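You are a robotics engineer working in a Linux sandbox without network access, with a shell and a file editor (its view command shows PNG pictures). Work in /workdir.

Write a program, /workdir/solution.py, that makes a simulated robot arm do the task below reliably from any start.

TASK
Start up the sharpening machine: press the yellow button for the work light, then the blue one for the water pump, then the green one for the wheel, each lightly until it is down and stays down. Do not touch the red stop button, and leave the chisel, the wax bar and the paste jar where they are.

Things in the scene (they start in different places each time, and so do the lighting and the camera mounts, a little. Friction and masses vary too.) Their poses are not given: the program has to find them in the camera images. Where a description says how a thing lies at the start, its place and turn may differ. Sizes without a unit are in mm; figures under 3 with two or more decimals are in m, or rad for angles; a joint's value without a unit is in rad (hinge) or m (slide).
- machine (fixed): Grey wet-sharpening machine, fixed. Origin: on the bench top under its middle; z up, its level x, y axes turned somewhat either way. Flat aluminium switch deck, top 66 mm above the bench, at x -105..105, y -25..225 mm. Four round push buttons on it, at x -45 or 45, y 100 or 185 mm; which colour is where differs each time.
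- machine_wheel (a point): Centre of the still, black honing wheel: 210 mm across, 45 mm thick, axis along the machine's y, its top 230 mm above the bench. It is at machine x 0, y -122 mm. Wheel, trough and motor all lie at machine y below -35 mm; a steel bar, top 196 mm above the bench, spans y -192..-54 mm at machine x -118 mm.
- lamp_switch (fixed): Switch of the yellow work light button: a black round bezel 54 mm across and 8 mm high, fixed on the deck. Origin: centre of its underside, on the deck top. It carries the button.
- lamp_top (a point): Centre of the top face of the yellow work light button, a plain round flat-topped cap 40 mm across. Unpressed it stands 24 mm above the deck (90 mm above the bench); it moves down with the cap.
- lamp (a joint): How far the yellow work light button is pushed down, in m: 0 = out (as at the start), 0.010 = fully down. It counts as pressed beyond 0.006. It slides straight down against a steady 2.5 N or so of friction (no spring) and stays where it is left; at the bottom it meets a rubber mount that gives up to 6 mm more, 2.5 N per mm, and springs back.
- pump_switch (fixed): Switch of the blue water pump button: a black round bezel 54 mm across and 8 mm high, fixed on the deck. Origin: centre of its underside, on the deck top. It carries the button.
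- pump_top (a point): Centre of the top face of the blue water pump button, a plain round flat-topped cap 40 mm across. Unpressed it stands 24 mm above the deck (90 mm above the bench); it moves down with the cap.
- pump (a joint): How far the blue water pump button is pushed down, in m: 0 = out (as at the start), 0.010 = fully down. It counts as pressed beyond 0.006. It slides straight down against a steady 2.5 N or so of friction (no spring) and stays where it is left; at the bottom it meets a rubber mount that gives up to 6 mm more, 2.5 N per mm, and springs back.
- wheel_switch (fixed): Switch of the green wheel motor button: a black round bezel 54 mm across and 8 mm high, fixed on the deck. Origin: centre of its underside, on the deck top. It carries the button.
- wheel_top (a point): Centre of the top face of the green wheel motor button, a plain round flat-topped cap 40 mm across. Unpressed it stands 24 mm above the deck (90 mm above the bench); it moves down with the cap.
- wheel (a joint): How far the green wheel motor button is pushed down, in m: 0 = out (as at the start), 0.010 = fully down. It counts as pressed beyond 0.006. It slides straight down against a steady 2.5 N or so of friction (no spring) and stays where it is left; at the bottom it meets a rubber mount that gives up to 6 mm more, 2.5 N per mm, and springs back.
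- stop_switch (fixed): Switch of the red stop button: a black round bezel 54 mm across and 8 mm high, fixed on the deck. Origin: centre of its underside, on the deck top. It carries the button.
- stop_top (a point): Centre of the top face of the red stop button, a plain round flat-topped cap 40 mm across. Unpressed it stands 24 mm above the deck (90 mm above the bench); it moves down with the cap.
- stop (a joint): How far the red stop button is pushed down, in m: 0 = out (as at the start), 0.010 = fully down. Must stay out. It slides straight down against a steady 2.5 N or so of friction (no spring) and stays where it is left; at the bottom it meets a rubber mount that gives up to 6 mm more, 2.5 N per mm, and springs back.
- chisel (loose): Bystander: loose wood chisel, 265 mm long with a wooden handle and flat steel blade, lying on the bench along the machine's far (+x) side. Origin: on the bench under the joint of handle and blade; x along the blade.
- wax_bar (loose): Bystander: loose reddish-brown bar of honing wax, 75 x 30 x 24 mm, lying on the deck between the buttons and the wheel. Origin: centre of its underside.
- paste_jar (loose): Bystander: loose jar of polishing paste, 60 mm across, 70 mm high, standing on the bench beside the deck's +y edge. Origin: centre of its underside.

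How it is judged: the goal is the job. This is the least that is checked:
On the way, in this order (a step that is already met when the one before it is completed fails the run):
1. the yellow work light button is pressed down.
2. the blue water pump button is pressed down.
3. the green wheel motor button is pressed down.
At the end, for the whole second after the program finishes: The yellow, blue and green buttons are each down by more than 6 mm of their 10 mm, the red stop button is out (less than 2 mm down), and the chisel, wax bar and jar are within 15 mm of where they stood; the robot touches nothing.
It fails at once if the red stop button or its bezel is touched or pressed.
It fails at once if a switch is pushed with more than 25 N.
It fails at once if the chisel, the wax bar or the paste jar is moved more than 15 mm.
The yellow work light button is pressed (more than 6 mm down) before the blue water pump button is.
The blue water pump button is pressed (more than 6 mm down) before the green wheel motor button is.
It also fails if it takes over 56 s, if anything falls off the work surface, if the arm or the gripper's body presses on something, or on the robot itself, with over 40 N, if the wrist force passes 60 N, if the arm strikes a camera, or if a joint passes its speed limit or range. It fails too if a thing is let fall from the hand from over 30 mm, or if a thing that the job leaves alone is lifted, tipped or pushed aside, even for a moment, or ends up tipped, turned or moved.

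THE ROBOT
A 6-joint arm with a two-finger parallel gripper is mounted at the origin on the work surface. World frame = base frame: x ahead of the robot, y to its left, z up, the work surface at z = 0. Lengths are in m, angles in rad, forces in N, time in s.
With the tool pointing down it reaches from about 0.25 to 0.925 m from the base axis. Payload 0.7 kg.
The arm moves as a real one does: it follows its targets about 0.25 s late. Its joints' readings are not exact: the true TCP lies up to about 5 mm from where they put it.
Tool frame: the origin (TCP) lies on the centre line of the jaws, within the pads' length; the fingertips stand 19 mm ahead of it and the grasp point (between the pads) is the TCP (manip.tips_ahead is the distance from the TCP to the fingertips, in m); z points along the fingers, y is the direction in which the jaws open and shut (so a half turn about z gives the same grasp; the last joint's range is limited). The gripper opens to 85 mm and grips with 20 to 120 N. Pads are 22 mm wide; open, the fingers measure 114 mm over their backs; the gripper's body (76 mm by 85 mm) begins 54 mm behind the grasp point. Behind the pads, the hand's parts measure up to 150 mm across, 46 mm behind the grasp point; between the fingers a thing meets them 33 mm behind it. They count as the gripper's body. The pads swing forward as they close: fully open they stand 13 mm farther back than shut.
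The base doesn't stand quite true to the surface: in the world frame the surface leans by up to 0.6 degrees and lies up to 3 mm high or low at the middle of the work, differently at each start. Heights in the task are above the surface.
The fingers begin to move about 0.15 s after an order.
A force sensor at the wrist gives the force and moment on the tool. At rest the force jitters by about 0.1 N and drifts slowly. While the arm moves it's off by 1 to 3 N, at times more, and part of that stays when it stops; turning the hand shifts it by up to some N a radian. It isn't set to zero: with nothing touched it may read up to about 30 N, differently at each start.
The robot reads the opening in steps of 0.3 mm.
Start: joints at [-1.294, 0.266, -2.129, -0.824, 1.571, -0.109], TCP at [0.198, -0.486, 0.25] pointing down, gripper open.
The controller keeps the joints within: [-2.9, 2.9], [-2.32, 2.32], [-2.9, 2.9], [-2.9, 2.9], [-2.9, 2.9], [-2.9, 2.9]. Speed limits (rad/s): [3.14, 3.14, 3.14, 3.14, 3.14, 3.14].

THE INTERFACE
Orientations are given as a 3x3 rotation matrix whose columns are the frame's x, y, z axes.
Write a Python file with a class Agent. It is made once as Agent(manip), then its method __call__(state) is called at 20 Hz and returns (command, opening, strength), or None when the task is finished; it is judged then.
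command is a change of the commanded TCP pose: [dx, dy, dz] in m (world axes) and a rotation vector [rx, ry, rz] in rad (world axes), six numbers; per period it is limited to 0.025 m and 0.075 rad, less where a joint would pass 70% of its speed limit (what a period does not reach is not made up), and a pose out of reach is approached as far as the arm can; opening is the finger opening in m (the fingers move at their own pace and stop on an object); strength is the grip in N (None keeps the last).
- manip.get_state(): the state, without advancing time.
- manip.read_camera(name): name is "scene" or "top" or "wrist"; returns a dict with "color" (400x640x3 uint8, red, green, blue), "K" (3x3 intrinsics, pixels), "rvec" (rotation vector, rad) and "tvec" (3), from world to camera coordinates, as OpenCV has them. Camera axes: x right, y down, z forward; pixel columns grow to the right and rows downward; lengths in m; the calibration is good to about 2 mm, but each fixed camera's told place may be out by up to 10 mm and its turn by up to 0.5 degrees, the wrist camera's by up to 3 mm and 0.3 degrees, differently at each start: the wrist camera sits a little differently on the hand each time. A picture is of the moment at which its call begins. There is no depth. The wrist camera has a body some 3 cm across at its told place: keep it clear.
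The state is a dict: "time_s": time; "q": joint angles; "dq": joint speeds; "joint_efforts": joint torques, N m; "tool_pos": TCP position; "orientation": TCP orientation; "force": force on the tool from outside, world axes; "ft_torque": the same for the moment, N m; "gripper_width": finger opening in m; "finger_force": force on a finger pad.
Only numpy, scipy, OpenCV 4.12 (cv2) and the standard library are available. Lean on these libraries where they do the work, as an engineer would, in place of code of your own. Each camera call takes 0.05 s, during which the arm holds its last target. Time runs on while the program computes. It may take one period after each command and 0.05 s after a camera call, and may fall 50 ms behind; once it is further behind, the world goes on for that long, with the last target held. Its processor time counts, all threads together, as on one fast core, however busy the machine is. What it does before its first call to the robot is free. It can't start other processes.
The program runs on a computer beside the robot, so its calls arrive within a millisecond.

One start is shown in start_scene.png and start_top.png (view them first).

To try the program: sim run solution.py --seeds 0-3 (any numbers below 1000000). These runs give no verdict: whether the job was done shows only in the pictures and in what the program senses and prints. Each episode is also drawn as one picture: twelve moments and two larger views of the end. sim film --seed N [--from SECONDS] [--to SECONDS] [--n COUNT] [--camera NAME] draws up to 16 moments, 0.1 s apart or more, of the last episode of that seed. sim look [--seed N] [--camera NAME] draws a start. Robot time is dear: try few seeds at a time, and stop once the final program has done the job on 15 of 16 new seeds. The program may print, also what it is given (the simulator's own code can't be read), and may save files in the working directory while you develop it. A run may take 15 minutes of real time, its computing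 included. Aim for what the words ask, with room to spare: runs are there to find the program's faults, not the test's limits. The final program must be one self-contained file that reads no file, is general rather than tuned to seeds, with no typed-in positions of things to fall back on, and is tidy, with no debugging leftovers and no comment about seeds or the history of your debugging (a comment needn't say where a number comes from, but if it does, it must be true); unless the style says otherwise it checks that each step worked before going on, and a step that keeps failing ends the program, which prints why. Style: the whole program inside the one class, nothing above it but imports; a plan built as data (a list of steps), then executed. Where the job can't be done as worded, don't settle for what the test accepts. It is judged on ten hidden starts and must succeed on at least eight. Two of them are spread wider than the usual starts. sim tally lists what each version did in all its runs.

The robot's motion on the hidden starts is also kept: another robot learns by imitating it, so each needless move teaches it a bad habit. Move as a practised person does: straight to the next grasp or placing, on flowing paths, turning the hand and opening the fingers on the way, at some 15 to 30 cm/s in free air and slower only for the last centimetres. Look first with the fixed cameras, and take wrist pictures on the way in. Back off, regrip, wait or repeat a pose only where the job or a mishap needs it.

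View /workdir/start_scene.png

View /workdir/start_top.png

```bash
cd /workdir; ls -la; sim --help; sim run --help; sim look --help
```

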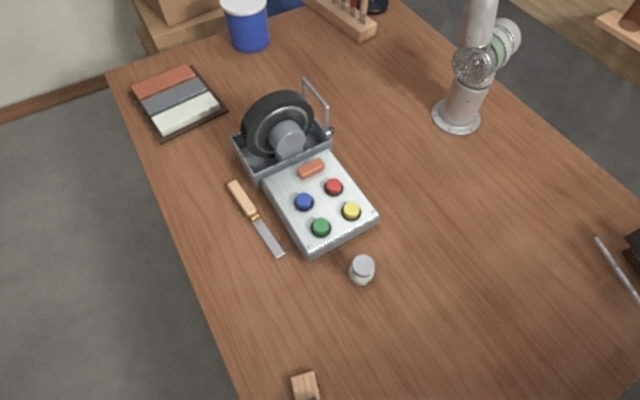

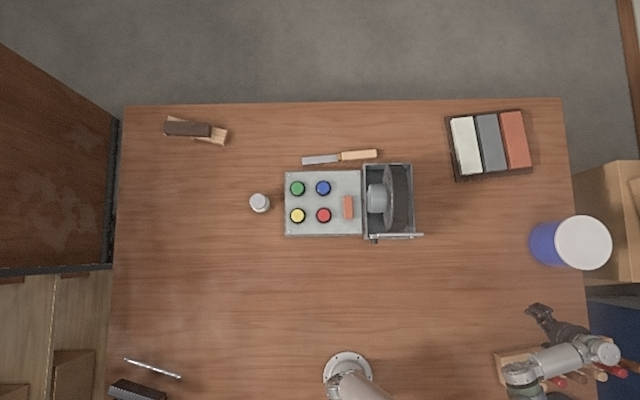

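```text
total 668
drwxr-xr-x  3 agent agent   4096 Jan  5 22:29 .
drwxr-xr-x 23 root  root    4096 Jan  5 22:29 ..
drwxr-xr-x  2 agent agent   4096 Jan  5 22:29 pics
-rw-r--r--  1 agent agent 334324 Jan  1  1970 start_scene.png
-rw-r--r--  1 agent agent 334968 Jan  1  1970 start_top.png
usage: sim [-h] {run,look,film,tally} ...

positional arguments:
  {run,look,film,tally}

options:
  -h, --help            show this help message and exit
usage: sim run [-h] [--seeds SEEDS] [--film] program

positional arguments:
  program

options:
  -h, --help     show this help message and exit
  --seeds SEEDS
  --film
usage: sim look [-h] [--seed SEED] [--camera CAMERA]

options:
  -h, --help       show this help message and exit
  --seed SEED
  --camera CAMERA
```

```bash
cd /workdir; sim look --seed 1; sim look --seed 2 --camera wrist; sim look --seed 3 --camera top; ls pics
cat > probe.py <<'E'
import numpy as np, cv2, pickle, time
class Agent:
    def __init__(s, manip):
        s.m=manip
    def __call__(s, st):
        d={n:s.m.read_camera(n) for n in ("scene","top","wrist")}
        d['st']=st
        print(st, s.m.tips_ahead, [a for a in dir(s.m) if a[0]!='_'])
        for n in ("scene","top","wrist"):
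            c=d[n]; R=cv2.Rodrigues(np.array(c['rvec']))[0]; p=-R.T@np.ravel(c['tvec'])
            print(n,c['K'],p,R.T)
        print('wrist in tool', st['orientation'].T@(p-st['tool_pos']), st['orientation'].T@R.T)
        pickle.dump(d,open('probe_%d.pkl'%int(d['top']['color'].sum()%100000),'wb'))
        return None
E
sim run probe.py --seeds 0; ls . pics
```

```text
picture: /workdir/pics/look_1.png
picture: /workdir/pics/look_2.png
picture: /workdir/pics/look_3.png
look_1.png
look_2.png
look_3.png
seed 0: ran (1.45 s)
  peaks (forces smoothed over 0.04 s; joint_speed as a share of its limit): {'wrist_N': 0.02, 'joint_speed': 0.0}
  printed:
    {'time_s': 0.0, 'q': array([-1.29410515,  0.26620611, -2.12905332, -0.82313407,  1.57080082,
           -0.10911605]), 'dq': array([ 0.00107998, -0.00068567, -0.00233453, -0.0014714 , -0.00183571,
           -0.0001451 ]), 'joint_efforts': array([-3.61711447e-02, -1.67466491e+01,  1.13530451e+01, -2.51972271e+00,
           -3.80281376e-03,  3.76514917e-03]), 'tool_pos': array([ 0.19747097, -0.48613377,  0.24979598]), 'orientation': array([[ 3.76306914e-01, -9.26494996e-01, -3.58736981e-04],
           [-9.26494124e-01, -3.76307055e-01,  1.27970154e-03],
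           [-1.32063233e-03, -1.49192832e-04, -9.99999117e-01]]), 'force': array([  7.18994386,  14.01951851, -23.49547935]), 'ft_torque': array([ 0.44478378, -0.02459829,  0.12254668]), 'finger_force': 0.0, 'gripper_width': 0.08532} 0.019 ['Unreachable', 'get_state', 'read_camera', 'tips_ahead']
    scene [[356.76084796   0.         321.08676297]
     [  0.         356.76084796 196.88806305]
     [  0.           0.           1.        ]] [0.79194422 0.47605466 0.91699479] [[-0.88548408  0.40104599 -0.23469141]
     [ 0.46449449  0.7778227  -0.42336357]
     [ 0.01276005 -0.48389457 -0.87503327]]
    top [[350.68747493   0.         321.97452131]
     [  0.         350.68747493 200.99047736]
     [  0.           0.           1.        ]] [0.38081559 0.0595766  1.22458889] [[-0.01013774 -0.9829025   0.1838475 ]
     [-0.99994007  0.01072465  0.00219831]
     [-0.00413242 -0.1838142  -0.98295232]]
    wrist [[324.51933518   0.         315.19894195]
     [  0.         324.51933518 202.69896169]
     [  0.           0.           1.        ]] [ 0.23371031 -0.55122656  0.37404863] [[-9.26727947e-01 -3.59600511e-01 -1.08916409e-01]
     [-3.75733031e-01  8.86912573e-01  2.68720632e-01]
     [-3.27444075e-05  2.89954412e-01 -9.57040458e-01]]
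    wrist in tool [ 0.07378111 -0.00909924 -0.12434884] [[-6.19645257e-04 -9.57422369e-01 -2.88690186e-01]
     [ 9.99999801e-01 -6.26643649e-04 -6.81785808e-05]
     [-1.15630173e-04 -2.88690170e-01  9.57422567e-01]]
1 run
.:
pics
probe.py
probe_81819.pkl
start_scene.png
start_top.png

pics:
look_1.png
look_2.png
look_3.png
```

View /workdir/pics/look_1.png

View /workdir/pics/look_2.png

View /workdir/pics/look_3.png

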